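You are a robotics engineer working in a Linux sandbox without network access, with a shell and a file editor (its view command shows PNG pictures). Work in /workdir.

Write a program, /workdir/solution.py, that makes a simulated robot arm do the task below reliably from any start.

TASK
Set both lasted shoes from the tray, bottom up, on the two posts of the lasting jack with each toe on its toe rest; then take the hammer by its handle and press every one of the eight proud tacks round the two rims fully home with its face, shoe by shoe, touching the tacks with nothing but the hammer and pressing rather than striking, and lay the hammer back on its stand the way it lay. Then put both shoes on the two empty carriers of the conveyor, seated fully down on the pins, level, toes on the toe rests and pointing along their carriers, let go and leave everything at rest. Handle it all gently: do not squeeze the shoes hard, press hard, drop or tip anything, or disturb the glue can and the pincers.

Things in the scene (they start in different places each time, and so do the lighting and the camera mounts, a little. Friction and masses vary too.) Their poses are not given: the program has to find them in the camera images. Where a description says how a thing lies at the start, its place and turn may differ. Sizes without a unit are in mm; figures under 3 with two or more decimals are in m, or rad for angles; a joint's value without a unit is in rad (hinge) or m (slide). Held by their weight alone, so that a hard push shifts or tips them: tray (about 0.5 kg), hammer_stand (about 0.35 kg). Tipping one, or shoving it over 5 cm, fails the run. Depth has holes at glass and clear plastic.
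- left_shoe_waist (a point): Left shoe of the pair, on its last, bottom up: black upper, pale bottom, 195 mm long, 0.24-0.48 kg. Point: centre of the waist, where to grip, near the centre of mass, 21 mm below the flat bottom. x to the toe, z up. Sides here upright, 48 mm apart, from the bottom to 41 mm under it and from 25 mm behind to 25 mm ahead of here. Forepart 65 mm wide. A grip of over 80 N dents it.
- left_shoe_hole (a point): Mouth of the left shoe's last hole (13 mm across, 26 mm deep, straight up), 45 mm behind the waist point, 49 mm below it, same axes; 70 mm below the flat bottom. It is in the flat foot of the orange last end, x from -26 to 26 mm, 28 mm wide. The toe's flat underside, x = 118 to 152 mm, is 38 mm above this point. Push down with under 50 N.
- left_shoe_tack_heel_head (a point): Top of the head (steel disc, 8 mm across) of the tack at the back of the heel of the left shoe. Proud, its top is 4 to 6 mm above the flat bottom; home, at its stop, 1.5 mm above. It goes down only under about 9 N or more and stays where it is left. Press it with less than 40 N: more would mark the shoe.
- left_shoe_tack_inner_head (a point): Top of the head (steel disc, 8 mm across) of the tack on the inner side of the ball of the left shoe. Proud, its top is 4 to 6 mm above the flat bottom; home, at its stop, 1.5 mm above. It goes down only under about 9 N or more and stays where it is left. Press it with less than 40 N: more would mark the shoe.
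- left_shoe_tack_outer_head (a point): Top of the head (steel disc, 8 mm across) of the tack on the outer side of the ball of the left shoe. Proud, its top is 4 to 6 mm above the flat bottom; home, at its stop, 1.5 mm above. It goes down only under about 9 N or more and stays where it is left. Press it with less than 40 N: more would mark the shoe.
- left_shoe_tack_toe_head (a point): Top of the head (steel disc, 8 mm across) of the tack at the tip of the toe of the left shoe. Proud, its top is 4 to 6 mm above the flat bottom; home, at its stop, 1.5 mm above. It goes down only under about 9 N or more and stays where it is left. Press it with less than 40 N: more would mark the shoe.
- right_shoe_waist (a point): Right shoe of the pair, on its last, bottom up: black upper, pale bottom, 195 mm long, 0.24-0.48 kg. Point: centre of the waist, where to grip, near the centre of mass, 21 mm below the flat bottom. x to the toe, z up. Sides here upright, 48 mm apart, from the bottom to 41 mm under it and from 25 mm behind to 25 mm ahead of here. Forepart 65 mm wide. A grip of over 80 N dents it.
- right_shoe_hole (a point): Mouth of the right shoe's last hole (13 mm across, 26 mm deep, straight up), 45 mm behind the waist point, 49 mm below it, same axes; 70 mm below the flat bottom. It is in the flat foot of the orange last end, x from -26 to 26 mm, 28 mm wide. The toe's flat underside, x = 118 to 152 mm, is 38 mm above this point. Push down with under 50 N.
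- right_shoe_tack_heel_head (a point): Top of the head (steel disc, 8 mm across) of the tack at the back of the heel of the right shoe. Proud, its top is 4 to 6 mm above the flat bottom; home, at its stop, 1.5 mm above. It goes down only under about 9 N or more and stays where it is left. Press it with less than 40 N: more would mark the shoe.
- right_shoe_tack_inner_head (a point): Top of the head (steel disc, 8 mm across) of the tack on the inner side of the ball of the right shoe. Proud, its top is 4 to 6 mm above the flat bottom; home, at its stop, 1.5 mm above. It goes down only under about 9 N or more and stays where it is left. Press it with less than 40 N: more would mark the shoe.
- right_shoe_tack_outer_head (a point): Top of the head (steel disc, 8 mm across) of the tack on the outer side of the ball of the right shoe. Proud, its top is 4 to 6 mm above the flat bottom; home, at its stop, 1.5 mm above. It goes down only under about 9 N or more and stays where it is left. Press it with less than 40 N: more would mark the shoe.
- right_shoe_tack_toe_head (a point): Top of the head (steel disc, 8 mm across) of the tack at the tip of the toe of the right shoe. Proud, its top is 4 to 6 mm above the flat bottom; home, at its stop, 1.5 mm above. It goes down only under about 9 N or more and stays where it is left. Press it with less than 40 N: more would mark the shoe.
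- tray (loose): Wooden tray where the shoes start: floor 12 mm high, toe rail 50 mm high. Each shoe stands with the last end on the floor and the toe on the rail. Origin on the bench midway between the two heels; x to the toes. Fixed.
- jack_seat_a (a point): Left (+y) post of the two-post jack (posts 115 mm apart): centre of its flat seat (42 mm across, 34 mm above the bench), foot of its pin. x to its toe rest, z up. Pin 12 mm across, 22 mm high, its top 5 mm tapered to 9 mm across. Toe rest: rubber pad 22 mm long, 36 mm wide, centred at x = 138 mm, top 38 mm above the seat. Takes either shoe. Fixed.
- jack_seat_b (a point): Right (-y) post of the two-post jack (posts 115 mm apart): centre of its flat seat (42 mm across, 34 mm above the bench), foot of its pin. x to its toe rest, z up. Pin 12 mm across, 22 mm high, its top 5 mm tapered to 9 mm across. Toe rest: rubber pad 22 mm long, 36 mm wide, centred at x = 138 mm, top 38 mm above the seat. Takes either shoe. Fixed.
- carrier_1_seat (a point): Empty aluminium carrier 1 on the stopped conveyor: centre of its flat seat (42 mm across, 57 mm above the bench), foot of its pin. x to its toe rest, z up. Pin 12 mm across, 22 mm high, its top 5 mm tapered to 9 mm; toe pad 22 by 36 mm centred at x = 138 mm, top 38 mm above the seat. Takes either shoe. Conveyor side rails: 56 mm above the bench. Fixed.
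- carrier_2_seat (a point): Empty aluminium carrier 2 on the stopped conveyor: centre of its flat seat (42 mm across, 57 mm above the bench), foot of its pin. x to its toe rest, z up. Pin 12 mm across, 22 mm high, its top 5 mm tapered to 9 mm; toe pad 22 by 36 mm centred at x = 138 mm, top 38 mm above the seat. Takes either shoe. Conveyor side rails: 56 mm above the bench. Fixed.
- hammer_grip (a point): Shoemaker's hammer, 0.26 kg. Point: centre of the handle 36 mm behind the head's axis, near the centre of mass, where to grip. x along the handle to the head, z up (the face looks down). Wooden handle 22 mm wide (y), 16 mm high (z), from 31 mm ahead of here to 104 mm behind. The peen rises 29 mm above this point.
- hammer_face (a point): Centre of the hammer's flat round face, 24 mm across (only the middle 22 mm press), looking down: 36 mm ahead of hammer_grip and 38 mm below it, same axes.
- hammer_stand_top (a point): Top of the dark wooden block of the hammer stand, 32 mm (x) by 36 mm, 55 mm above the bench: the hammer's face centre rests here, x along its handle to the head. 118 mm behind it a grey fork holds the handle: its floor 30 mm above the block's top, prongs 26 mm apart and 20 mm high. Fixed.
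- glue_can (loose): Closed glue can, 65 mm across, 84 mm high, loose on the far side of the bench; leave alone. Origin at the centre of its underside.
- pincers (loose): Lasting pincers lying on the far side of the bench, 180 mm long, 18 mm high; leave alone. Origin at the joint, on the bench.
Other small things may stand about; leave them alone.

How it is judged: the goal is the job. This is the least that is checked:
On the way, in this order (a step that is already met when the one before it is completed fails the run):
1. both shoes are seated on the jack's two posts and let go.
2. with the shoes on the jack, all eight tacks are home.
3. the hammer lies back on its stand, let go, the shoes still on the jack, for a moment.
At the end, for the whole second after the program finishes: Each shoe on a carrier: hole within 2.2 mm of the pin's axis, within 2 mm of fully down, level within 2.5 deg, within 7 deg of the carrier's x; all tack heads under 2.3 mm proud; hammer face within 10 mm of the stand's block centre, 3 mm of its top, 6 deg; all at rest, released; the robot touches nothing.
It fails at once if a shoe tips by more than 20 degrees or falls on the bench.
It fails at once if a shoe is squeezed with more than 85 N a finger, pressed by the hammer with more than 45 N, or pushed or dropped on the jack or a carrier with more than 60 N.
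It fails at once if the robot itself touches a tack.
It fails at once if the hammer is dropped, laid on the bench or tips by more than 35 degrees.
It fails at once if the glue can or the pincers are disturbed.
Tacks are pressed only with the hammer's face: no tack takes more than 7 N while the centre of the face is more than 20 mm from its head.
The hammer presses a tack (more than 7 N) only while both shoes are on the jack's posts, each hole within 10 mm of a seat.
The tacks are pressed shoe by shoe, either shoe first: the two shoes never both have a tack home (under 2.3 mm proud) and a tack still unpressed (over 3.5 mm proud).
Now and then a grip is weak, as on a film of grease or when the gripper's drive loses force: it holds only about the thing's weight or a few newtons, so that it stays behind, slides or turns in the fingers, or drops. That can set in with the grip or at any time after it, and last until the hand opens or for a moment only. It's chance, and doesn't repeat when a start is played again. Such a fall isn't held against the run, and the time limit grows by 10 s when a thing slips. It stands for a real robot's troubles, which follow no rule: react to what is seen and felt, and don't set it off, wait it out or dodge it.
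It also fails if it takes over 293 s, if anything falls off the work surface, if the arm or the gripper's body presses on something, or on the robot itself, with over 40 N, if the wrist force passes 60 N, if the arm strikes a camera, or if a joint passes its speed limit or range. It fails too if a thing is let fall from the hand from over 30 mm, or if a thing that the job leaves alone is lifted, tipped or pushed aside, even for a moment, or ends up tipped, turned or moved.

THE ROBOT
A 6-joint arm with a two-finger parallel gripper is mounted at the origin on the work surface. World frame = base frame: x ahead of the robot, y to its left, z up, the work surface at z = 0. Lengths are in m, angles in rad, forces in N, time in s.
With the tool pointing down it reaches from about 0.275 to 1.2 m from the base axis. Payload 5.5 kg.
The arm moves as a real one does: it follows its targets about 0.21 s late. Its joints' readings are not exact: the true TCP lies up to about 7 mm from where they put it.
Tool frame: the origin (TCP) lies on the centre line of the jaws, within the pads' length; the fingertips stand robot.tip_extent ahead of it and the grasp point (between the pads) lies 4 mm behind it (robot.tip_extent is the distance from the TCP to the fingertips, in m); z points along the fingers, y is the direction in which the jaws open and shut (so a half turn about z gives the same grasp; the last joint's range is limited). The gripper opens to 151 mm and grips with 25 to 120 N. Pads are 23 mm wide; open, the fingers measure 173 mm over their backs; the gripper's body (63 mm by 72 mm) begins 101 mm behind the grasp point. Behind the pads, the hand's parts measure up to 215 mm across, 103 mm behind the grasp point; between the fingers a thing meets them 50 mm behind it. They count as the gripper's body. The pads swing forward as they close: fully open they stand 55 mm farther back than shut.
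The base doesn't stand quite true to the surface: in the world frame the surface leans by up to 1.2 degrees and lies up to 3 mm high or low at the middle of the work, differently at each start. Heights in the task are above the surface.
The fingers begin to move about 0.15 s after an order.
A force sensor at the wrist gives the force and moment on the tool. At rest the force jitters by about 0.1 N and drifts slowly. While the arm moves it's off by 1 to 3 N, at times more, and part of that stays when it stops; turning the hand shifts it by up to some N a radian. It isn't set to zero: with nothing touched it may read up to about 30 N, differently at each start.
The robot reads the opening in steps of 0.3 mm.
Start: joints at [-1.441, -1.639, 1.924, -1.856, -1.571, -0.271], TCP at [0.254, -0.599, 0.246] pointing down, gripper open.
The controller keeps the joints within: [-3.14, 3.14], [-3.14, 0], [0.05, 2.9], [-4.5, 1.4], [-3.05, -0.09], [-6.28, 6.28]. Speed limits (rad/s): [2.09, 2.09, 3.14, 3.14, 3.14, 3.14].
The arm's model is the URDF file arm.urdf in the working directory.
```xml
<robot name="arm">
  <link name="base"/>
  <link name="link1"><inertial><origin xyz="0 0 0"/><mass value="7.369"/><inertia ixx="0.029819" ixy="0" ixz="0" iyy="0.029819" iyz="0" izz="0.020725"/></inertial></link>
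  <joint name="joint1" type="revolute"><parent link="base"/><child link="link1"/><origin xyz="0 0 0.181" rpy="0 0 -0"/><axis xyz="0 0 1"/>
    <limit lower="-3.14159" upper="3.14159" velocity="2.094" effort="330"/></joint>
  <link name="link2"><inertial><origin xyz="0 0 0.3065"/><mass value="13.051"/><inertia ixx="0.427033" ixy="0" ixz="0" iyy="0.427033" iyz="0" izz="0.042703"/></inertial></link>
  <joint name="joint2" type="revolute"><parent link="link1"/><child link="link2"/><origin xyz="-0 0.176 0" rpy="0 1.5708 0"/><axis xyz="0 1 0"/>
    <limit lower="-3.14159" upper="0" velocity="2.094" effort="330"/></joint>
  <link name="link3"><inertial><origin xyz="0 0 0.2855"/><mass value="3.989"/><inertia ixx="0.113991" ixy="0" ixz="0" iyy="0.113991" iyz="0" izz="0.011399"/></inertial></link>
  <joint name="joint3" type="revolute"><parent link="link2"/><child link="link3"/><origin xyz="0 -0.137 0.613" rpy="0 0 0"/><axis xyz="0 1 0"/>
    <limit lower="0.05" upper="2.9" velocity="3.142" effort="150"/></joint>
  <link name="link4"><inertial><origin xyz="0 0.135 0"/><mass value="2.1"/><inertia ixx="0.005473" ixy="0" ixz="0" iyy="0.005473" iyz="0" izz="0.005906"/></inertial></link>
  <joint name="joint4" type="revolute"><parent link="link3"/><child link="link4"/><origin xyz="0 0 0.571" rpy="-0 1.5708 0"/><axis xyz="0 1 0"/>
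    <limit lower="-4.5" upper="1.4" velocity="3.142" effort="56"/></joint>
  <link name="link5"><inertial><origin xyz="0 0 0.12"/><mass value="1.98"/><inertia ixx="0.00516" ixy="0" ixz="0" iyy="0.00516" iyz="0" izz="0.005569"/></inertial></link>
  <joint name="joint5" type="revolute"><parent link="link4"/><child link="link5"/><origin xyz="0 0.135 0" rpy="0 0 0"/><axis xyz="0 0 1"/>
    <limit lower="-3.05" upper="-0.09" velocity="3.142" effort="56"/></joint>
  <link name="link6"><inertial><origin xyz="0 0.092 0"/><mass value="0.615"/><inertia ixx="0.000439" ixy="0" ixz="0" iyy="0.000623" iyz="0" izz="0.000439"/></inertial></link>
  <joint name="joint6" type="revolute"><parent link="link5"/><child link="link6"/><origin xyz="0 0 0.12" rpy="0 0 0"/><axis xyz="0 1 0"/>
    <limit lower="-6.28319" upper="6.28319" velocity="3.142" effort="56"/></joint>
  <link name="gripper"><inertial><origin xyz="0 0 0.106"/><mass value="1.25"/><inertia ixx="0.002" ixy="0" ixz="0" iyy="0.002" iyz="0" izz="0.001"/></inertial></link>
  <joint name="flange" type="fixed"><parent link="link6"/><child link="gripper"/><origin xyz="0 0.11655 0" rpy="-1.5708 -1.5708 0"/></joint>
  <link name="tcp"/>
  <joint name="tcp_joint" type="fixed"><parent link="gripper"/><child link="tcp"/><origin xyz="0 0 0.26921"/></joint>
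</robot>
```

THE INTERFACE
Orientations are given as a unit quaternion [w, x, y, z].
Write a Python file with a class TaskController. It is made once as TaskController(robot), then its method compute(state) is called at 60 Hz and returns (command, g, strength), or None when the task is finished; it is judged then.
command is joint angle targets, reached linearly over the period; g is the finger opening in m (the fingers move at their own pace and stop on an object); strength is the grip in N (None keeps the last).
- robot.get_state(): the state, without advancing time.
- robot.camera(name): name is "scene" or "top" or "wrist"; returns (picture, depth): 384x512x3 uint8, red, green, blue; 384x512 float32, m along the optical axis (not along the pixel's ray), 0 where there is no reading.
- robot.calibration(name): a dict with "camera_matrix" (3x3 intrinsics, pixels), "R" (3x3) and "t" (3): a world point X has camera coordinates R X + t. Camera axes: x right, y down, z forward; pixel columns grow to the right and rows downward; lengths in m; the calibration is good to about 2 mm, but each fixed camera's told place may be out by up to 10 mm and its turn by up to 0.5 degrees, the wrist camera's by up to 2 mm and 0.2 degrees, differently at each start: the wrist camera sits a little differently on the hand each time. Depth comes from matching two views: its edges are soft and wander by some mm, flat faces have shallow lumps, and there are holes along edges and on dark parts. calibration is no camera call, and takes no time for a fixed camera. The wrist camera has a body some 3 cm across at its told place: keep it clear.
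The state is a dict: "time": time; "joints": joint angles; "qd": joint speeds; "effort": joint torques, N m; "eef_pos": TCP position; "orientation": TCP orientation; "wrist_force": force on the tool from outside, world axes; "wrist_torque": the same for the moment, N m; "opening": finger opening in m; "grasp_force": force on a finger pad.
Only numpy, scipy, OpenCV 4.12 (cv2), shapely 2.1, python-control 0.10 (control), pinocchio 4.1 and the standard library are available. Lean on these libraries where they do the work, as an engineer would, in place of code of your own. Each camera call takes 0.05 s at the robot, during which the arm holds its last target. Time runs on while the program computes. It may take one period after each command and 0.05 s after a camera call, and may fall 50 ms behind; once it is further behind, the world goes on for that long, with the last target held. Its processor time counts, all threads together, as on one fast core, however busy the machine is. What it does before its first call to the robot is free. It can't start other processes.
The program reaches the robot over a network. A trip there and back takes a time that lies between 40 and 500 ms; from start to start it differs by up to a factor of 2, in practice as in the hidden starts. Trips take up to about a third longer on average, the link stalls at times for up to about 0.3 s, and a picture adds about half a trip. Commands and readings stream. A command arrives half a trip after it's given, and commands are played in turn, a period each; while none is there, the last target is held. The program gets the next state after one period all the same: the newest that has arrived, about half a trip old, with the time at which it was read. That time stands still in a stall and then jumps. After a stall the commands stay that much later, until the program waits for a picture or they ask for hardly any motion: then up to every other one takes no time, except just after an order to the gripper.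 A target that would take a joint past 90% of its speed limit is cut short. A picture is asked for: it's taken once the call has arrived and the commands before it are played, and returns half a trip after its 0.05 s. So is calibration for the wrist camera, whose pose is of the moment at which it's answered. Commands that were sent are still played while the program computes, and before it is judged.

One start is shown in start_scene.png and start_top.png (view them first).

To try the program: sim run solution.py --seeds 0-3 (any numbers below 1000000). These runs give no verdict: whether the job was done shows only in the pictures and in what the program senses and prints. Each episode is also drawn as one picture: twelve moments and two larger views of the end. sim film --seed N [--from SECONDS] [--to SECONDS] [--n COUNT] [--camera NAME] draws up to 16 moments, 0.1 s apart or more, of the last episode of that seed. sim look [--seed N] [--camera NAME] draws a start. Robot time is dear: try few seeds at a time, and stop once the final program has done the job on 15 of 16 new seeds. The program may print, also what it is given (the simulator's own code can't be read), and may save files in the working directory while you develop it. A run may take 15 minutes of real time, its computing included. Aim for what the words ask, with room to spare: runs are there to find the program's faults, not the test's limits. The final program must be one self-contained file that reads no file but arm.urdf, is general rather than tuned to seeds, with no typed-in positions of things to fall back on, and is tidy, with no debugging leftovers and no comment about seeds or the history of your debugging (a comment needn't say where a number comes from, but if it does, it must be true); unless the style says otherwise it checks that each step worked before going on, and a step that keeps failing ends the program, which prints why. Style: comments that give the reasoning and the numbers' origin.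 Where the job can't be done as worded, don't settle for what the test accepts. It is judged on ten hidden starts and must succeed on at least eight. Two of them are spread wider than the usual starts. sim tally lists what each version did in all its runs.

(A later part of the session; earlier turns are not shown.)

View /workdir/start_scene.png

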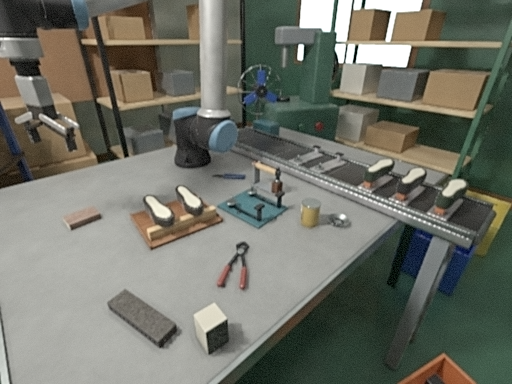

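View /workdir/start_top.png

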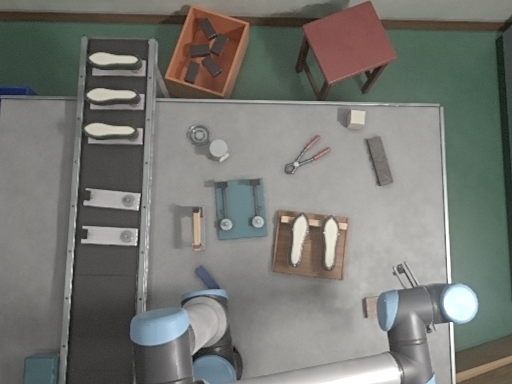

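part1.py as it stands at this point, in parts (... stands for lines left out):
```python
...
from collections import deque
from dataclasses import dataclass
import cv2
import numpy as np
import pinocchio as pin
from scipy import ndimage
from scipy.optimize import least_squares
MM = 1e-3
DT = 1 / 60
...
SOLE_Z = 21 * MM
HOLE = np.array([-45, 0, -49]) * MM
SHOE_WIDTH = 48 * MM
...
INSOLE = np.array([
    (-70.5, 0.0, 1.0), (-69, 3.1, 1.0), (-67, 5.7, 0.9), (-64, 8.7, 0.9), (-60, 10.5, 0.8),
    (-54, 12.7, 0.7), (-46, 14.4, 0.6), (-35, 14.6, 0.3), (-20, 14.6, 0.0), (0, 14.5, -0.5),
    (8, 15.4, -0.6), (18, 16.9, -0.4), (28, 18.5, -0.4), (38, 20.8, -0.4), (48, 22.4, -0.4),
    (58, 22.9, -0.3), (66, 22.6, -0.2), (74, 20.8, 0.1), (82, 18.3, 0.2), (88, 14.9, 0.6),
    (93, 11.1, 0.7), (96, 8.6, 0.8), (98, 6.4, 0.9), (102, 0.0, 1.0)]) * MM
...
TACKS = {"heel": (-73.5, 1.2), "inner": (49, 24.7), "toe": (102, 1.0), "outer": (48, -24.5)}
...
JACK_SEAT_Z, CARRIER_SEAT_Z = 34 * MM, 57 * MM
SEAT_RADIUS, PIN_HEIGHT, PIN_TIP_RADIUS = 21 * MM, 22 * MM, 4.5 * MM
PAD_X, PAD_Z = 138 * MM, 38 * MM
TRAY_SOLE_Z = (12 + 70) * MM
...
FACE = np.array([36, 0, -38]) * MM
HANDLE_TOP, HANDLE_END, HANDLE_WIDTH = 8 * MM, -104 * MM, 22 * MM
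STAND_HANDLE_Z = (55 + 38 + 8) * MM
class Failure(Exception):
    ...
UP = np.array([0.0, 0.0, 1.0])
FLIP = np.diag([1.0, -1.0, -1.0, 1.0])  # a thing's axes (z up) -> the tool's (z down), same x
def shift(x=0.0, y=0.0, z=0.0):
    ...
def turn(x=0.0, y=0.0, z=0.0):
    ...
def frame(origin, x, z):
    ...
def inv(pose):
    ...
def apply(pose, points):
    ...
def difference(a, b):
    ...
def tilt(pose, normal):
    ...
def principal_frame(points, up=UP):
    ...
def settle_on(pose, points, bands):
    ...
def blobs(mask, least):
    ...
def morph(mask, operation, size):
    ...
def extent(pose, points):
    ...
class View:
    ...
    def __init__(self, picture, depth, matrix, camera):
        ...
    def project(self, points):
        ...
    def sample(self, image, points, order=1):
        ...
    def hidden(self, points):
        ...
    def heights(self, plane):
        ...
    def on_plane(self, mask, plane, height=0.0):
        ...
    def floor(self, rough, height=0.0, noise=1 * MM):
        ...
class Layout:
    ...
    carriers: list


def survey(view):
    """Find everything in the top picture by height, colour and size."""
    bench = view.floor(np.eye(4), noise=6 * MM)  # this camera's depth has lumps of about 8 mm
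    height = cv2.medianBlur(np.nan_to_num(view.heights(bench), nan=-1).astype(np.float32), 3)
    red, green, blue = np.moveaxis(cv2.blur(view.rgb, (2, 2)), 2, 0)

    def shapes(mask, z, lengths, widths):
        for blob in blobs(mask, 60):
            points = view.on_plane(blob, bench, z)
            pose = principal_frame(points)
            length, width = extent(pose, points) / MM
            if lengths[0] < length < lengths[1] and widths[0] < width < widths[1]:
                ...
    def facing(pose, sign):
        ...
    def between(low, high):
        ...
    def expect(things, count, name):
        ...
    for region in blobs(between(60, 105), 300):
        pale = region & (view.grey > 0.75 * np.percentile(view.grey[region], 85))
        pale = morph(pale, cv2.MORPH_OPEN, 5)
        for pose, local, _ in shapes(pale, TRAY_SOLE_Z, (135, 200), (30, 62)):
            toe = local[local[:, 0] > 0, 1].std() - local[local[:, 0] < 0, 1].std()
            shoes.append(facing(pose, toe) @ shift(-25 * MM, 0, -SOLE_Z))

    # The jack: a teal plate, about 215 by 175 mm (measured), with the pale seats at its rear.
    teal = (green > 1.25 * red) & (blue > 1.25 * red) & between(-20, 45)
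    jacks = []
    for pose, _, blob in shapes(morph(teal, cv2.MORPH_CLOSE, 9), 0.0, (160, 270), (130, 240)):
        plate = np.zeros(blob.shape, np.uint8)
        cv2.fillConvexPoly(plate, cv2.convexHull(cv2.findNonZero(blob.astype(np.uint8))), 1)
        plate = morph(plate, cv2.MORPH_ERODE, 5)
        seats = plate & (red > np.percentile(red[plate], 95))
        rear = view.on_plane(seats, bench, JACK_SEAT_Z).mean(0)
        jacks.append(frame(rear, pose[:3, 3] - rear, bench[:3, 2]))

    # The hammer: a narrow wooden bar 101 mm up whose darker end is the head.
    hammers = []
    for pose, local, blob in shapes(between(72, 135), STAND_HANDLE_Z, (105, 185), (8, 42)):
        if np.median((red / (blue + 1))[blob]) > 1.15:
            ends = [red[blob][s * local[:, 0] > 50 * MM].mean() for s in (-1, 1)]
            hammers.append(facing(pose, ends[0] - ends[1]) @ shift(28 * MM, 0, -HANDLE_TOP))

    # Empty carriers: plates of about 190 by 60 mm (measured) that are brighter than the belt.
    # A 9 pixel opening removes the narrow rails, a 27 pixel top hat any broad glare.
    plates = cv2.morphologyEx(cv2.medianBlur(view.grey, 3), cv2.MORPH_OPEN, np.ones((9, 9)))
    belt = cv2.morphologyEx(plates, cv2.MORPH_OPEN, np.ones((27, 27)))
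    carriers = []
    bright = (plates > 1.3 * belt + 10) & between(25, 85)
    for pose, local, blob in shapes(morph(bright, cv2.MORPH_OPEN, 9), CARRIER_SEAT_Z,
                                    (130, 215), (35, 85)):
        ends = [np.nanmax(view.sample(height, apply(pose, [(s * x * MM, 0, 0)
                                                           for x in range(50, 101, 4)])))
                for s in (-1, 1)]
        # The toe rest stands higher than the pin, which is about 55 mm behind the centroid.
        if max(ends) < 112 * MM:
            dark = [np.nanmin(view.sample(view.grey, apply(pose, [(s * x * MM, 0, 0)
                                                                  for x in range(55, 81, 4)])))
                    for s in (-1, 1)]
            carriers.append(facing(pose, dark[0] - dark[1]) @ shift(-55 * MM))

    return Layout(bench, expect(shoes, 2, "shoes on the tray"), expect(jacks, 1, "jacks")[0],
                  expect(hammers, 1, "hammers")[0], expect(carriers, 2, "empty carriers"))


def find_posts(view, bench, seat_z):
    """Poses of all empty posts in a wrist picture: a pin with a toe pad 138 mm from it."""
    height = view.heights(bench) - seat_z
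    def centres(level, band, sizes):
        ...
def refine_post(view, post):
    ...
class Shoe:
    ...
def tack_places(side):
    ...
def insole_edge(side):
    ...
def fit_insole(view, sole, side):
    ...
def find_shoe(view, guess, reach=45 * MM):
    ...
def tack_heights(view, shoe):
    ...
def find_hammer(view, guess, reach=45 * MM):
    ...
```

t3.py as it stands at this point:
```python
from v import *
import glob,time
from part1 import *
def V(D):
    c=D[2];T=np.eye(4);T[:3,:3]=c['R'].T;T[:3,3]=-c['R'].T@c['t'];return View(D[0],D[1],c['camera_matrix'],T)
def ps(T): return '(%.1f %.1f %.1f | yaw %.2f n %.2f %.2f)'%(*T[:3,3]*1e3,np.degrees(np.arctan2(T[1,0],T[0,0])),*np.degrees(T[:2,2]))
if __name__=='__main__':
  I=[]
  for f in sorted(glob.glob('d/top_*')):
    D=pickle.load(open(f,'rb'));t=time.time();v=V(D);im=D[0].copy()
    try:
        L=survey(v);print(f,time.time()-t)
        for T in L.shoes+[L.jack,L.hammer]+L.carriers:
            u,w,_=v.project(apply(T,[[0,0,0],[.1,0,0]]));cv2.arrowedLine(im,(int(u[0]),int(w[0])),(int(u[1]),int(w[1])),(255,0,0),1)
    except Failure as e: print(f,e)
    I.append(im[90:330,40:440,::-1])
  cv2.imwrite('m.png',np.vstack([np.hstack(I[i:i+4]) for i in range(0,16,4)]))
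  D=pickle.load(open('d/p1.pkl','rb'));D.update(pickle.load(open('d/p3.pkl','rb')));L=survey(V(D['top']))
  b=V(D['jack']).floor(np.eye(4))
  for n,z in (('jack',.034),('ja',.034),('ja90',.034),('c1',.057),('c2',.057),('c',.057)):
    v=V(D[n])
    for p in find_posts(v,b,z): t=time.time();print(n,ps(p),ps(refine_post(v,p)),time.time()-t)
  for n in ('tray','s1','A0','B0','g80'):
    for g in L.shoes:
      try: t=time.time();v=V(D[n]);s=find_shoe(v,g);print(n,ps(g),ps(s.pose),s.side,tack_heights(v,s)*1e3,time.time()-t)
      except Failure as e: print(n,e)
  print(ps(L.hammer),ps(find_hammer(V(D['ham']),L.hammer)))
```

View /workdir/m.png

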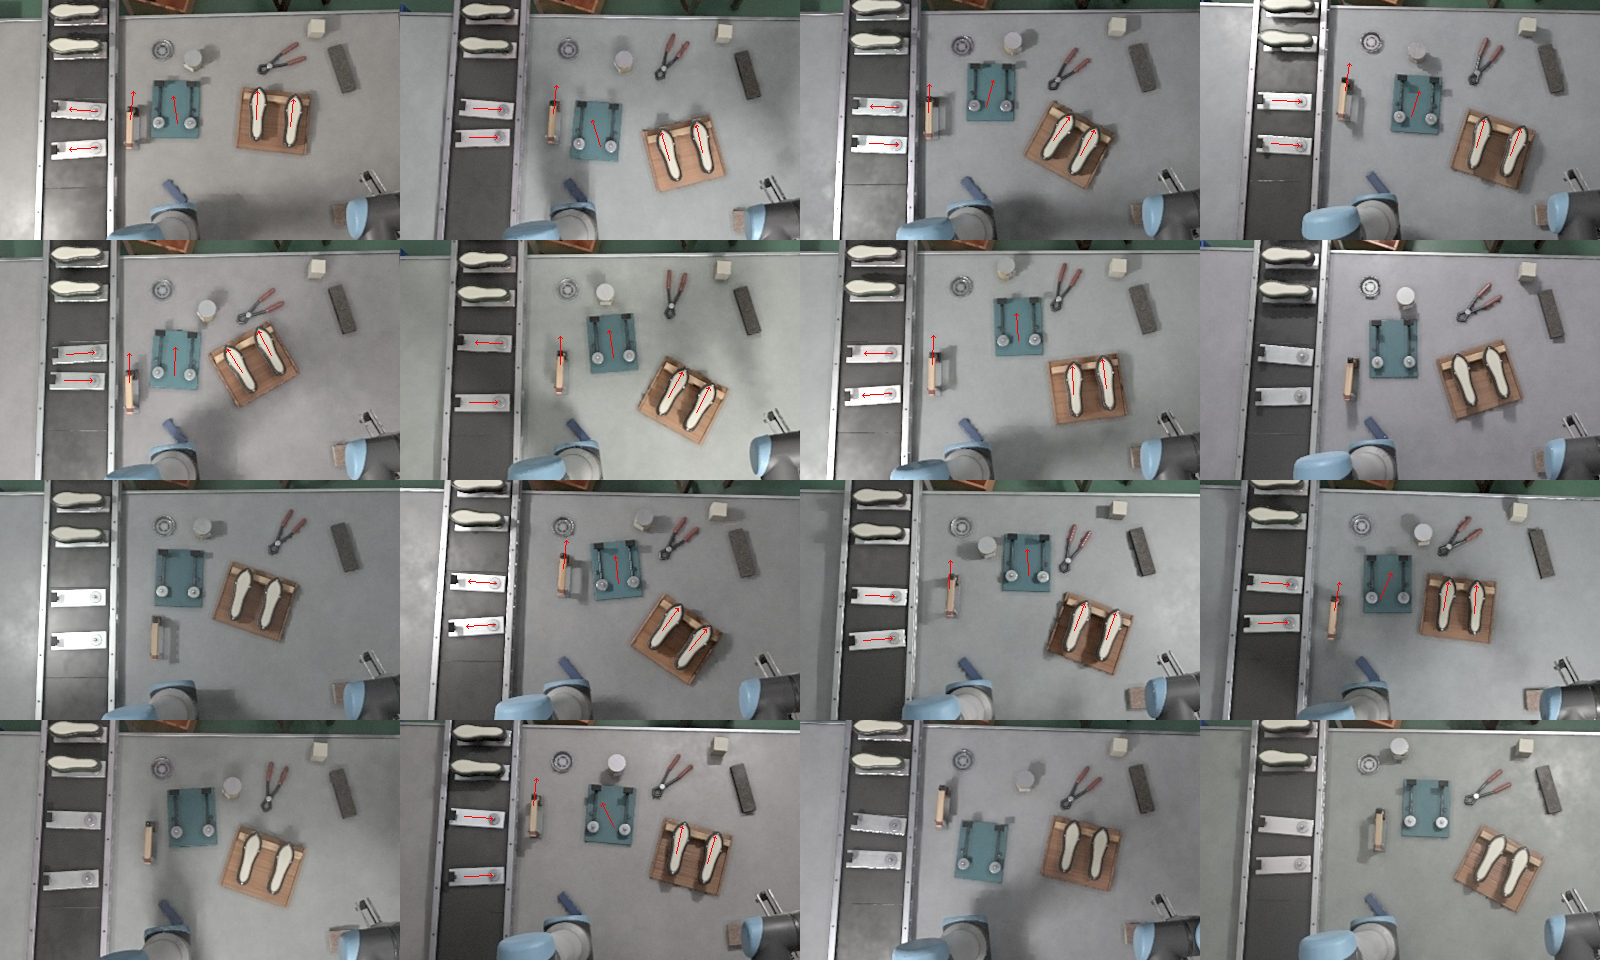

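```bash
cd /workdir; python - <<'E'
s=open('part1.py').read()
a=s.index("    # The jack: a teal plate"); b=s.index("    # The hammer: a narrow")
s=s[:a]+'''    # The jack: a teal plate about 200 mm square (measured) with the pale seats at its rear.
    teal = (green > 1.2 * red) & (blue > 1.2 * red) & between(-20, 45)
    jacks = []
    for pose, local, blob in shapes(morph(teal, cv2.MORPH_CLOSE, 9), 0.0, (150, 280), (130, 260)):
        plate = np.zeros(blob.shape, np.uint8)
        cv2.fillConvexPoly(plate, cv2.convexHull(cv2.findNonZero(blob.astype(np.uint8))), 1)
        plate = morph(plate, cv2.MORPH_ERODE, 5)
        seats = plate & (red > np.percentile(red[plate], 95))
        rear = view.on_plane(seats, bench, JACK_SEAT_Z).mean(0)
        angle = np.radians(cv2.minAreaRect((local[:, :2] / MM).astype(np.float32))[2])
        sides = [pose @ turn(z=angle + k * np.pi / 2) for k in range(4)]
        jacks.append(min(sides, key=lambda side: apply(inv(side), rear)[0]) @ shift(z=JACK_SEAT_Z))

'''+s[b:]
a=s.index("    for pose, local, blob in shapes(morph(bright"); b=s.index("    return Layout(")
s=s[:a]+'''    for pose, _, _ in shapes(morph(bright, cv2.MORPH_OPEN, 9), CARRIER_SEAT_Z,
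                             (130, 215), (35, 85)):
        # The toe rest makes one end the higher; a shoe would raise the middle as well.
        rear, middle, front = (
            np.nanmax(view.sample(height, apply(pose, [((x + dx) * MM, 0, 0)
                                                       for dx in range(-20, 31, 4)])))
            for x in (-85, 0, 75))
        if middle < 100 * MM:
            carriers.append(facing(pose, front - rear))

'''+s[b:]
open('part1.py','w').write(s)
E
python t3.py | head -17
```

View /workdir/m.png

```text
d/top_03d3f4.pkl 0.038115501403808594
d/top_1085f2.pkl 0.031533002853393555
d/top_1c753b.pkl 0.03869152069091797
d/top_24bcbd.pkl 0.03311443328857422
d/top_4a2876.pkl 0.0297396183013916
d/top_615d9d.pkl 0.030997514724731445
d/top_843816.pkl 0.03050708770751953
d/top_99a744.pkl 0.029628753662109375
d/top_9bc0fe.pkl 0.027288198471069336
d/top_9e51eb.pkl 0.03127288818359375
d/top_9f62f2.pkl 0.030769824981689453
d/top_b4c5cb.pkl 0.03766655921936035
d/top_c4229d.pkl 0.03433871269226074
d/top_c895c6.pkl 0.030126094818115234
d/top_cbdb74.pkl 0.02904224395751953
d/top_e47e9e.pkl the top camera shows 0 jacks, not 1
jack (522.6 92.3 40.2 | yaw -4.72 n 0.62 -0.01) (522.1 93.8 40.5 | yaw -5.26 n 0.62 -0.01) 0.039369821548461914
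```

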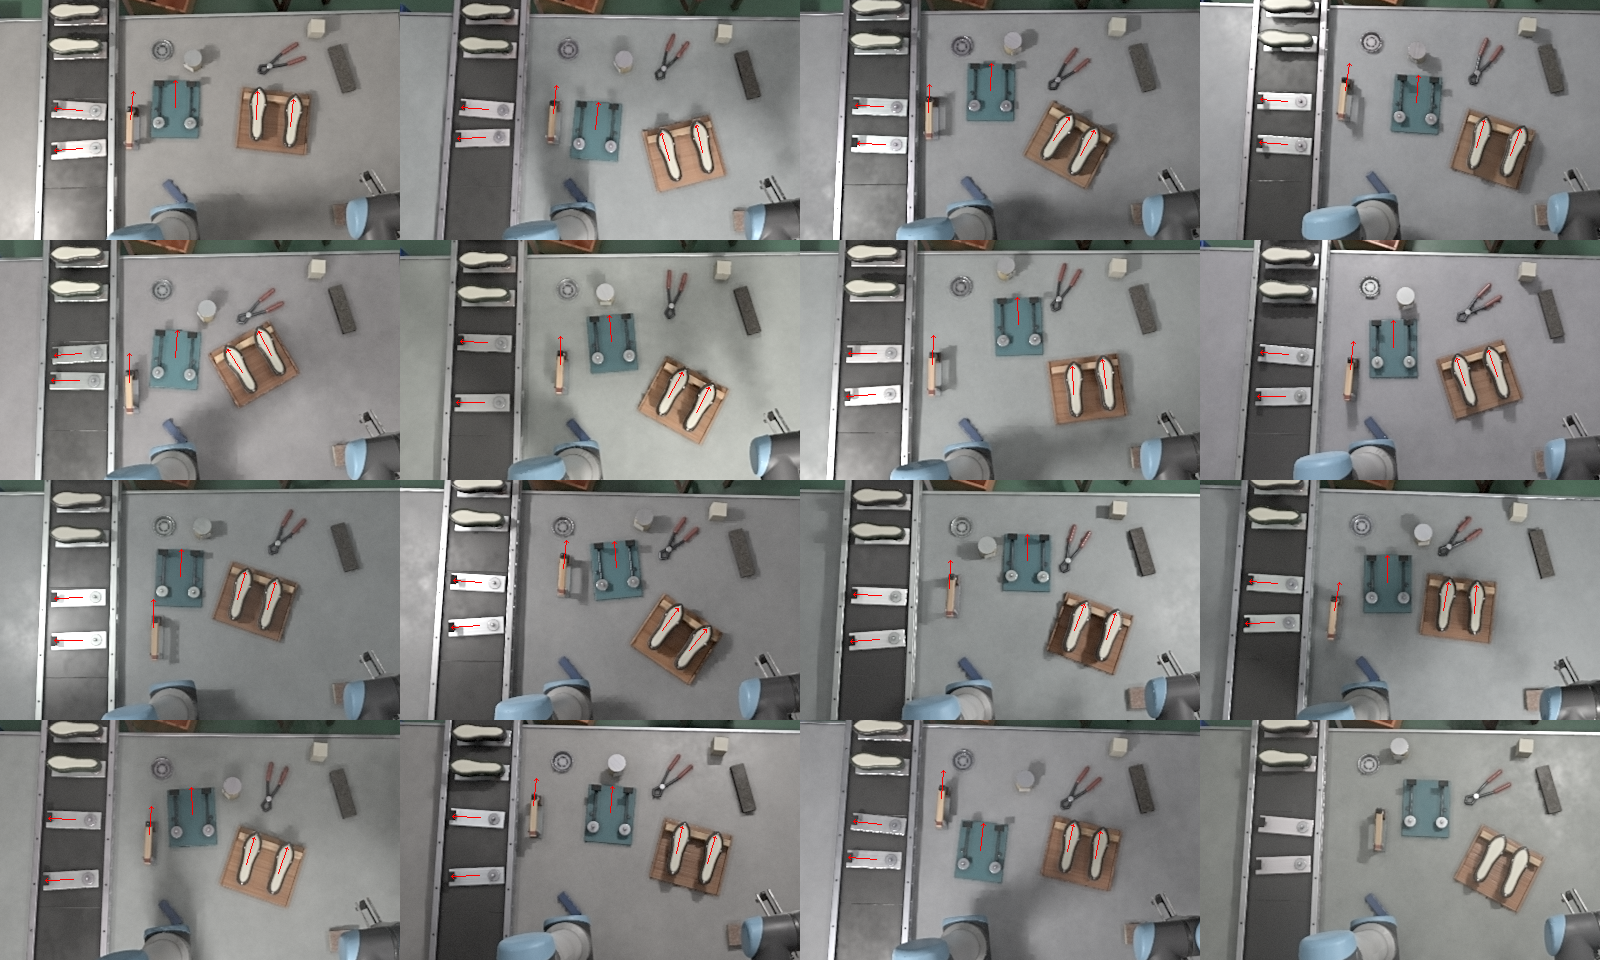

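```bash
cd /workdir; python - <<'E'
s=open('part1.py').read()
s=s.replace('''    red, green, blue = np.moveaxis(cv2.blur(view.rgb, (2, 2)), 2, 0)
''','''    cast = np.median(view.rgb[np.abs(height) < 8 * MM], axis=0)  # the bench itself is grey
    red, green, blue = np.moveaxis(cv2.blur(view.rgb, (2, 2)) * cast.mean() / cast, 2, 0)
''')
open('part1.py','w').write(s)
E
python t3.py | head -16 | grep -c top\ cam
python - <<'E'
from t3 import *
for f in sorted(glob.glob('d/top_*')):
    D=pickle.load(open(f,'rb'));v=V(D);L=survey(v);h=v.heights(L.bench);cast=np.median(v.rgb[np.abs(h)<.008],axis=0)
    u,w,_=v.project(L.jack[:3,3]);c=v.rgb[int(w)-3:int(w)+3,int(u)-3:int(u)+3].mean((0,1))/cast
    u,w,_=v.project(apply(L.hammer,[-.03,0,.008]));k=v.rgb[int(w)-3:int(w)+3,int(u)-1:int(u)+2].mean((0,1))
    print(cast,c/c[0],k,k[0]/k[2],ps(L.jack),ps(L.hammer))
E
cat > part2.py <<'E'


# ------------------------------------------------------------------------------------ motion

class Arm:
    """Cartesian moves, gripper and cameras. Methods that take time are generators which yield
    once a control period; `target`, `opening` and `strength` then hold the command."""

    def __init__(self, robot):
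        self.robot = robot
        self.model = pin.buildModelFromUrdf("arm.urdf")
        self.data = self.model.createData()
        self.tcp = self.model.getFrameId("tcp")
        self.state = self.target = self.goal = self.mount = None
        self.opening, self.strength = WIDE_OPEN, SHOE_GRIP
        self.forces = deque(maxlen=12)

    def update(self, state):
        self.state = state
        self.forces.append(np.array(state["wrist_force"]))
        if self.target is None:
            self.target = np.array(state["joints"], float)
            self.goal = self.forward(self.target)

    def forward(self, joints):
        pin.framesForwardKinematics(self.model, self.data, np.asarray(joints, float))
        return self.data.oMf[self.tcp].homogeneous.copy()

    def solve(self, pose, joints):
        """Newton steps from nearby joint angles, which keeps the arm on its branch."""
        for _ in range(12):
            now = self.forward(joints)
            error = np.r_[pose[:3, 3] - now[:3, 3], pin.log3(pose[:3, :3] @ now[:3, :3].T)]
            if np.abs(error).max() < 1e-6:
                if ((joints > self.model.lowerPositionLimit)
                        & (joints < self.model.upperPositionLimit)).all():
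                    return joints
                break
            jacobian = pin.computeFrameJacobian(self.model, self.data, joints, self.tcp,
                                                pin.LOCAL_WORLD_ALIGNED)
            joints = joints + np.linalg.solve(jacobian, error)
        raise Failure(f"the arm cannot reach {pose[:3, 3].round(3)}")

    def command(self, pose):
        self.target, self.goal = self.solve(pose, self.target), pose

    @property
    def pose(self):
        return self.forward(self.state["joints"])

    def force(self, periods=3):
        return np.mean(list(self.forces)[-periods:], axis=0)

    def pause(self, seconds):
        for _ in range(round(seconds / DT)):
            yield

    def move(self, pose, speed=0.22, spin=1.2):
        """Straight minimum-jerk move at these mean speeds (the peak is 1.9 times as much)."""
        start = self.goal
        step = pose[:3, 3] - start[:3, 3]
        twist = pin.log3(start[:3, :3].T @ pose[:3, :3])
        length, angle = np.linalg.norm(step), np.linalg.norm(twist)
        # The roots keep the peak accelerations under 1.2 m/s^2 and 6 rad/s^2.
        seconds = max(length / speed, angle / spin, 2.2 * np.sqrt(length), np.sqrt(angle), DT)
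        for u in np.linspace(0, 1, int(np.ceil(seconds / DT)) + 1)[1:]:
            share = u ** 3 * (10 - 15 * u + 6 * u * u)
            self.command(shift(*step * share) @ start @ turn(*twist * share))
            yield

    def settle(self):
        """Wait until the readings show that the arm has caught up and stands still."""
        for _ in range(round(2.5 / DT)):
            distance, angle = difference(self.pose, self.goal)
            if distance < 0.15 * MM and angle < 0.001:
                return
            yield

    def tare(self):
        """The wrist force at rest; it has an offset that changes with every move."""
        yield from self.settle()
        yield from self.pause(0.2)
        return self.force(10)

    def feel(self, pose, blocked, lead, speed=0.02):
        """Creep to a pose; stop and return True as soon as blocked() holds.

        Readings come late and so do commands, so the command is never let run more than `lead`
        ahead of the last reading. That bounds the push into an unseen contact however slow the
        network is, stalls included.
        """
        start = self.goal
        length = np.linalg.norm(pose[:3, 3] - start[:3, 3])
        way = (pose[:3, 3] - start[:3, 3]) / length
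        sent, waited = 0.0, 0.0
        while waited < 2.0:
            if blocked():
                return True
            reached = (self.pose[:3, 3] - start[:3, 3]) @ way
            if reached > length - 0.15 * MM:
                return False
            step = np.clip(min(reached + lead, length) - sent, 0, speed * DT)
            sent += step
            waited = waited + DT if step < 0.005 * MM else 0.0
            self.command(shift(*way * sent) @ start)
            yield
        return True

    def fingers(self, opening):
        """Open the fingers (or narrow them, short of a grip) and wait until they are there."""
        self.opening = opening
        for _ in range(round(4 / DT)):
            if abs(self.state["opening"] - opening) < 2 * MM:
                return
            yield
        raise Failure("the fingers do not reach the opening they were given")

    def grip(self, width, strength):
        """Close on something of this width; return whether it is there between the pads."""
        self.opening, self.strength = 0.0, strength
        began, recent = self.state["opening"], deque(maxlen=18)
        for _ in range(round(3 / DT)):
            yield
            recent.append(self.state["opening"])
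            if len(recent) == recent.maxlen and max(recent) < min(began - MM, min(recent) + MM / 2):
                break
        return self.holds(width)

    def holds(self, width):
        return abs(self.state["opening"] - width) < 4 * MM

    def look(self, name="wrist"):
        yield from self.settle()
        picture, depth = self.robot.camera(name)
        if name != "wrist" or self.mount is None:
            told = self.robot.calibration(name)
            camera = np.eye(4)
            camera[:3] = np.c_[told["R"], told["t"]]
            camera, matrix = inv(camera), np.array(told["camera_matrix"])
            if name != "wrist":
                return View(picture, depth, matrix, camera)
            # Asked for only once, as it costs a round trip: the camera is fixed to the hand.
            self.mount = inv(self.forward(self.robot.get_state()["joints"])) @ camera, matrix
        self.update(self.robot.get_state())
        return View(picture, depth, self.mount[1], self.pose @ self.mount[0])


# -------------------------------------------------------------------------------------- task

WIDE_OPEN = 151 * MM
SHOE_GRIP, HAMMER_GRIP = 55, 110
SHOE_TOOL = shift(z=-6 * MM) @ FLIP
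HAMMER_TOOL = turn(z=np.pi) @ shift(z=-4 * MM) @ FLIP
SEATED = shift(*-HOLE)


class Job:
    def __init__(self, arm):
        self.arm = arm
        self.bench = None
        self.sideways = 0.0

    def height(self, pose):
        return apply(inv(self.bench), pose[:3, 3])[2]

    def raised(self, pose, by):
        return shift(*self.bench[:3, 2] * by) @ pose

    def travel(self, pose, clear):
        arm = self.arm
        if self.height(arm.goal) < clear - MM:
            yield from arm.move(self.raised(arm.goal, clear - self.height(arm.goal)))
        rise = max(0.0, clear - self.height(pose))
        yield from arm.move(self.raised(pose, rise))
        if rise:
            yield from arm.move(pose)

    def survey_posts(self, centre, seat_z):
        arm = self.arm
        yield from self.travel(centre @ shift(-35 * MM, 0, 0.24) @ FLIP, 0.2)
        view = yield from arm.look()
        if seat_z == JACK_SEAT_Z:
            self.bench = view.floor(self.bench)
        rough = find_posts(view, self.bench, seat_z)
        if len(rough) != 2:
            raise Failure(f"{len(rough)} posts")
        posts = []
        for post in rough:
            yield from arm.move(post @ SEATED @ shift(z=30 * MM) @ SHOE_TOOL)
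            view = yield from arm.look()
            level = view.floor(post, -seat_z if seat_z == JACK_SEAT_Z else 0)
            posts.append(refine_post(view, frame(post[:3, 3], post[:3, 0], level[:3, 2])))
            note('post', post, posts[-1])
        return posts

    def see_shoe(self, guess, clear=0.16):
        arm = self.arm
        arm.opening = WIDE_OPEN
        yield from self.travel(guess @ shift(-10 * MM, 0, 75 * MM) @ FLIP, clear)
        yield from arm.fingers(WIDE_OPEN)
        view = yield from arm.look()
        shoe = find_shoe(view, guess)
        note('shoe', shoe.pose, shoe.side, tack_heights(view, shoe) / MM)
        return shoe

    def carry(self, guess, post, clear):
        arm = self.arm
        shoe = yield from self.see_shoe(guess, clear)
        arm.opening = 72 * MM
        tool = shoe.pose @ shift(y=-self.sideways) @ SHOE_TOOL
        yield from arm.move(self.raised(tool, 50 * MM))
        yield from arm.fingers(72 * MM)
        yield from arm.move(tool, 0.08)
        zero = yield from arm.tare()
        ok = yield from arm.grip(SHOE_WIDTH, SHOE_GRIP)
        note('grip', ok, arm.state['opening'], arm.state['grasp_force'], arm.force() - zero)
        yield from arm.move(self.raised(tool, 30 * MM), 0.025)
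        view = yield from arm.look()
        held = inv(arm.pose) @ find_shoe(view, arm.pose @ inv(SHOE_TOOL)).pose
        note('held', FLIP @ held, arm.force() - zero)
        if not self.sideways:
            self.sideways = (FLIP @ held)[1, 3]
        yield from self.travel(post @ SEATED @ shift(z=PIN_HEIGHT + 8 * MM) @ inv(held), clear)
        view = yield from arm.look()
        held = inv(arm.pose) @ find_shoe(view, arm.pose @ held).pose
        note('held', FLIP @ held)
        seat = post @ SEATED @ inv(held)
        yield from arm.move(self.raised(seat, PIN_HEIGHT + 2.5 * MM))
        zero = yield from arm.tare()
        yield from arm.feel(self.raised(seat, -2 * MM), lambda: (arm.force() - zero)[2] > 9, 1.2 * MM)
        note('down', apply(inv(post), apply(arm.pose @ held, HOLE)) / MM, arm.force() - zero)
        yield from arm.pause(.6)
        note('down', apply(inv(post), apply(arm.pose @ held, HOLE)) / MM, arm.force() - zero)
        if apply(inv(post), apply(arm.pose @ held, HOLE))[2] > 3 * MM:
            raise Failure('blocked')
        yield from arm.fingers(72 * MM)
        yield from arm.move(self.raised(arm.goal, 45 * MM))
        shoe = yield from self.see_shoe(post @ SEATED, 0)
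        note('seated', inv(post @ SEATED) @ shoe.pose)
        return shoe

    def hammering(self, guess, shoes):
        arm = self.arm
        arm.opening = WIDE_OPEN
        yield from self.travel(guess @ shift(z=80 * MM) @ HAMMER_TOOL, 0.17)
        view = yield from arm.look()
        rest = find_hammer(view, guess)
        note('hammer', rest)
        rest = frame(rest[:3, 3], rest[:3, 0], self.bench[:3, 2])
        tool = rest @ HAMMER_TOOL @ shift(y=self.sideways)
        arm.opening = 50 * MM
        yield from arm.move(self.raised(tool, 50 * MM))
        yield from arm.fingers(50 * MM)
        yield from arm.move(tool, 0.08)
        zero = yield from arm.tare()
        ok = yield from arm.grip(HANDLE_WIDTH, HAMMER_GRIP)
        note('grip', ok, arm.state['opening'], arm.state['grasp_force'], arm.force() - zero)
        yield from arm.move(self.raised(tool, 30 * MM), 0.04)
        view = yield from arm.look()
        held = inv(arm.pose) @ find_hammer(view, arm.pose @ inv(HAMMER_TOOL))
        note('held', HAMMER_TOOL @ held, arm.force() - zero)
        for shoe in shoes:
            sole = shoe.pose @ shift(z=SOLE_Z)
            for place in tack_places(shoe.side):
                on = sole @ shift(*place) @ turn(z=np.pi) @ shift(*-FACE) @ inv(HAMMER_TOOL @ held) @ HAMMER_TOOL
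                on = sole @ shift(*place) @ turn(z=np.pi) @ shift(*-FACE) @ inv(held)
                yield from self.travel(self.raised(on, 14 * MM), 0.155)
                yield from arm.move(self.raised(on, 8 * MM))
                zero = yield from arm.tare()
                yield from arm.feel(self.raised(on, -4 * MM), lambda: (arm.force() - zero)[2] > 20, 0.8 * MM)
                note('press', (self.height(arm.pose) - self.height(on)) / MM, arm.force() - zero)
                yield from arm.move(self.raised(on, 14 * MM))
                view = yield from arm.look()
                now = inv(arm.pose) @ find_hammer(view, arm.pose @ held)
                note('held', HAMMER_TOOL @ now)
        yield from self.travel(self.raised(tool, 30 * MM), 0.17)
        yield from arm.move(self.raised(tool, 3 * MM), 0.05)
        zero = yield from arm.tare()
        yield from arm.feel(self.raised(tool, -1 * MM), lambda: (arm.force() - zero)[2] > 4, 1 * MM)
        note('lay', (self.height(arm.pose) - self.height(tool)) / MM, arm.force() - zero)
        yield from arm.fingers(50 * MM)
        yield from arm.move(self.raised(tool, 80 * MM))
        view = yield from arm.look()
        note('hammer', find_hammer(view, rest))

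    def run(self):
        arm = self.arm
        layout = survey((yield from arm.look("top")))
        self.bench = layout.bench
        posts = yield from self.survey_posts(layout.jack, JACK_SEAT_Z)
        posts.sort(key=lambda p: -p[1, 3])
        shoes = []
        for guess, post in zip(layout.shoes, posts):
            shoes.append((yield from self.carry(guess, post, 0.16)))
        yield from self.hammering(layout.hammer, shoes)
        centre = layout.carriers[0].copy()
        centre[:3, 3] = np.mean([c[:3, 3] for c in layout.carriers], 0)
        carriers = yield from self.survey_posts(centre, CARRIER_SEAT_Z)
        for shoe, post in zip(shoes, carriers):
            yield from self.carry(shoe.pose, post, 0.195)
        yield from arm.settle()


class TaskController:
    def __init__(self, robot):
        self.arm = Arm(robot)
        self.steps = Job(self.arm).run()

    def compute(self, state):
        self.arm.update(state)
        try:
            next(self.steps)
        except StopIteration:
            return None
        except Failure as failure:
            print(f"Stopped at {state['time']:.1f} s: {failure}")
            return None
        return self.arm.target, self.arm.opening, self.arm.strength
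E
cat > dbg.py <<'E'


# ---- development harness
import pickle, hashlib, traceback
np.set_printoptions(precision=2, suppress=True, linewidth=200)
_C = {'views': [], 'log': [], 'notes': []}
def ps(T): return '(%.1f %.1f %.1f | yaw %.2f n %.2f %.2f)'%(*T[:3,3]*1e3,np.degrees(np.arctan2(T[1,0],T[0,0])),*np.degrees(T[:2,2]))
def note(*a):
    s = '%.1f v%d ' % (_C['arm'].state['time'], len(_C['views']) - 1) + ' '.join(ps(x) if getattr(x, 'shape', 0) == (4, 4) else '%.4f' % x if isinstance(x, float) else str(x) for x in a)
    _C['notes'].append(s)
_vi = View.__init__
def _init(self, picture, depth, matrix, camera):
    _C['views'].append((picture, depth, matrix, camera, _C['arm'].pose, _C['arm'].state['time'])); _vi(self, picture, depth, matrix, camera)
View.__init__ = _init
_TC = TaskController
class TaskController(_TC):
    def compute(self, st):
        _C['arm'] = self.arm
        try: r = super().compute(st)
        except Exception: traceback.print_exc(); note(traceback.format_exc()); r = None
        _C['log'].append(np.r_[st['time'], self.arm.goal[:3, 3], st['eef_pos'], st['wrist_force'], st['wrist_torque'], st['opening'], st['grasp_force'], self.arm.opening])
        if r is None:
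            n = 'd/run_' + hashlib.md5(_C['views'][0][3].tobytes()).hexdigest()[:5]
            del _C['arm']; _C['log'] = np.array(_C['log']); pickle.dump(_C, open(n + '.pkl', 'wb')); open(n + '.txt', 'w').write('\n'.join(_C['notes']) + '\n'); print(n)
        return r
E
cat part1.py part2.py dbg.py > dev.py; time sim run dev.py --seeds 1; cat d/run_*.txt
```

```text
2
[150. 146. 142.] [1.     1.3303 1.4048] [223.3333 194.5    167.3889] 1.3342184 (617.6 32.4 33.3 | yaw -3.73 n 0.75 0.43) (570.2 185.1 91.8 | yaw -4.64 n 0.75 0.43)
[150. 151. 150.] [1.     1.2929 1.3476] [174.6667 151.5    128.    ] 1.3645834 (515.7 -31.6 29.2 | yaw -3.16 n 0.90 0.17) (566.9 117.0 87.0 | yaw -5.58 n 0.90 0.17)
[133. 134. 135.] [1.     1.3218 1.3689] [203.6667 183.0556 157.2222] 1.2954063 (654.7 -32.4 30.6 | yaw -1.66 n 0.05 -0.99) (569.3 182.6 93.4 | yaw -0.65 n 0.05 -0.99)
[141. 142. 143.] [1.     1.2961 1.3348] [210.3889 188.2778 162.6667] 1.2933743 (598.3 -107.5 32.5 | yaw -2.41 n -0.99 -0.04) (624.0 146.7 92.1 | yaw -6.21 n -0.99 -0.04)
[155. 153. 152.] [1.     1.3208 1.3711] [241.2222 213.4444 180.4444] 1.3368227 (559.3 49.5 26.5 | yaw -4.83 n 1.14 -0.39) (468.5 205.9 88.4 | yaw -0.86 n 1.14 -0.39)
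[155. 158. 151.] [1.     1.2614 1.3523] [206.     178.3333 149.3889] 1.3789513 (608.7 -85.8 33.8 | yaw 4.35 n -0.05 0.47) (517.8 94.1 91.2 | yaw 0.76 n -0.05 0.47)
[151. 154. 152.] [1.     1.2861 1.3566] [225.6111 197.4444 172.5556] 1.3074694 (685.4 -134.2 35.7 | yaw 1.05 n 0.06 -0.69) (536.8 165.4 98.4 | yaw -1.36 n 0.06 -0.69)
[142. 140. 144.] [1.     1.271  1.2975] [205.8333 180.5556 154.7222] 1.330341 (599.9 -20.1 35.7 | yaw 1.70 n -0.91 -0.88) (504.1 121.4 95.4 | yaw -2.19 n -0.91 -0.88)
seed 1: ran (29.62 s, 0.38 s of it while the program computed)
  peaks (forces smoothed over 0.04 s; joint_speed as a share of its limit): {'wrist_N': 13.93, 'joint_speed': 0.39}
  printed:
    Stopped at 28.2 s: blocked
    d/run_3b779
seed 1 drawn, picture: /workdir/pics/film_20_1.png
1 run
6.0 v2 post (514.3 -19.6 39.9 | yaw -5.16 n 0.61 -0.04) (511.4 -22.4 39.6 | yaw -4.80 n 0.61 0.02)
7.7 v3 post (522.9 93.8 39.9 | yaw -4.99 n 0.61 -0.04) (522.0 93.3 39.6 | yaw -4.78 n 0.61 -0.07)
11.3 v4 shoe (567.7 -319.2 67.3 | yaw 26.01 n 0.71 0.19) -1 [2.61 4.14 3.73 4.18]
14.3 v4 grip True 0.0468 58.1944 [ 0.33 -0.43  4.42]
18.2 v5 held (-0.1 0.5 5.0 | yaw -0.39 n -0.03 -0.12) [-0.42 -0.08 -3.39]
23.9 v6 held (-0.1 0.4 5.0 | yaw -0.42 n -0.10 0.05)
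27.6 v6 down [ 0.16 -0.03 21.83] [-1.39 -0.22  9.11]
28.2 v6 down [ 0.55 -0.08 21.36] [-3.04 -0.23 16.45]
Traceback (most recent call last):
  File "<stdin>", line 3, in <module>
  File "/workdir/part1.py", line 266, in survey
    return Layout(bench, expect(shoes, 2, "shoes on the tray"), expect(jacks, 1, "jacks")[0],
                                                                ~~~~~~^^^^^^^^^^^^^^^^^^^
  File "/workdir/part1.py", line 217, in expect
    raise Failure(f"the top camera shows {len(things)} {name}, not {count}")
part1.Failure: the top camera shows 0 jacks, not 1

real	0m48.527s
user	0m0.030s
sys	0m0.000s
```

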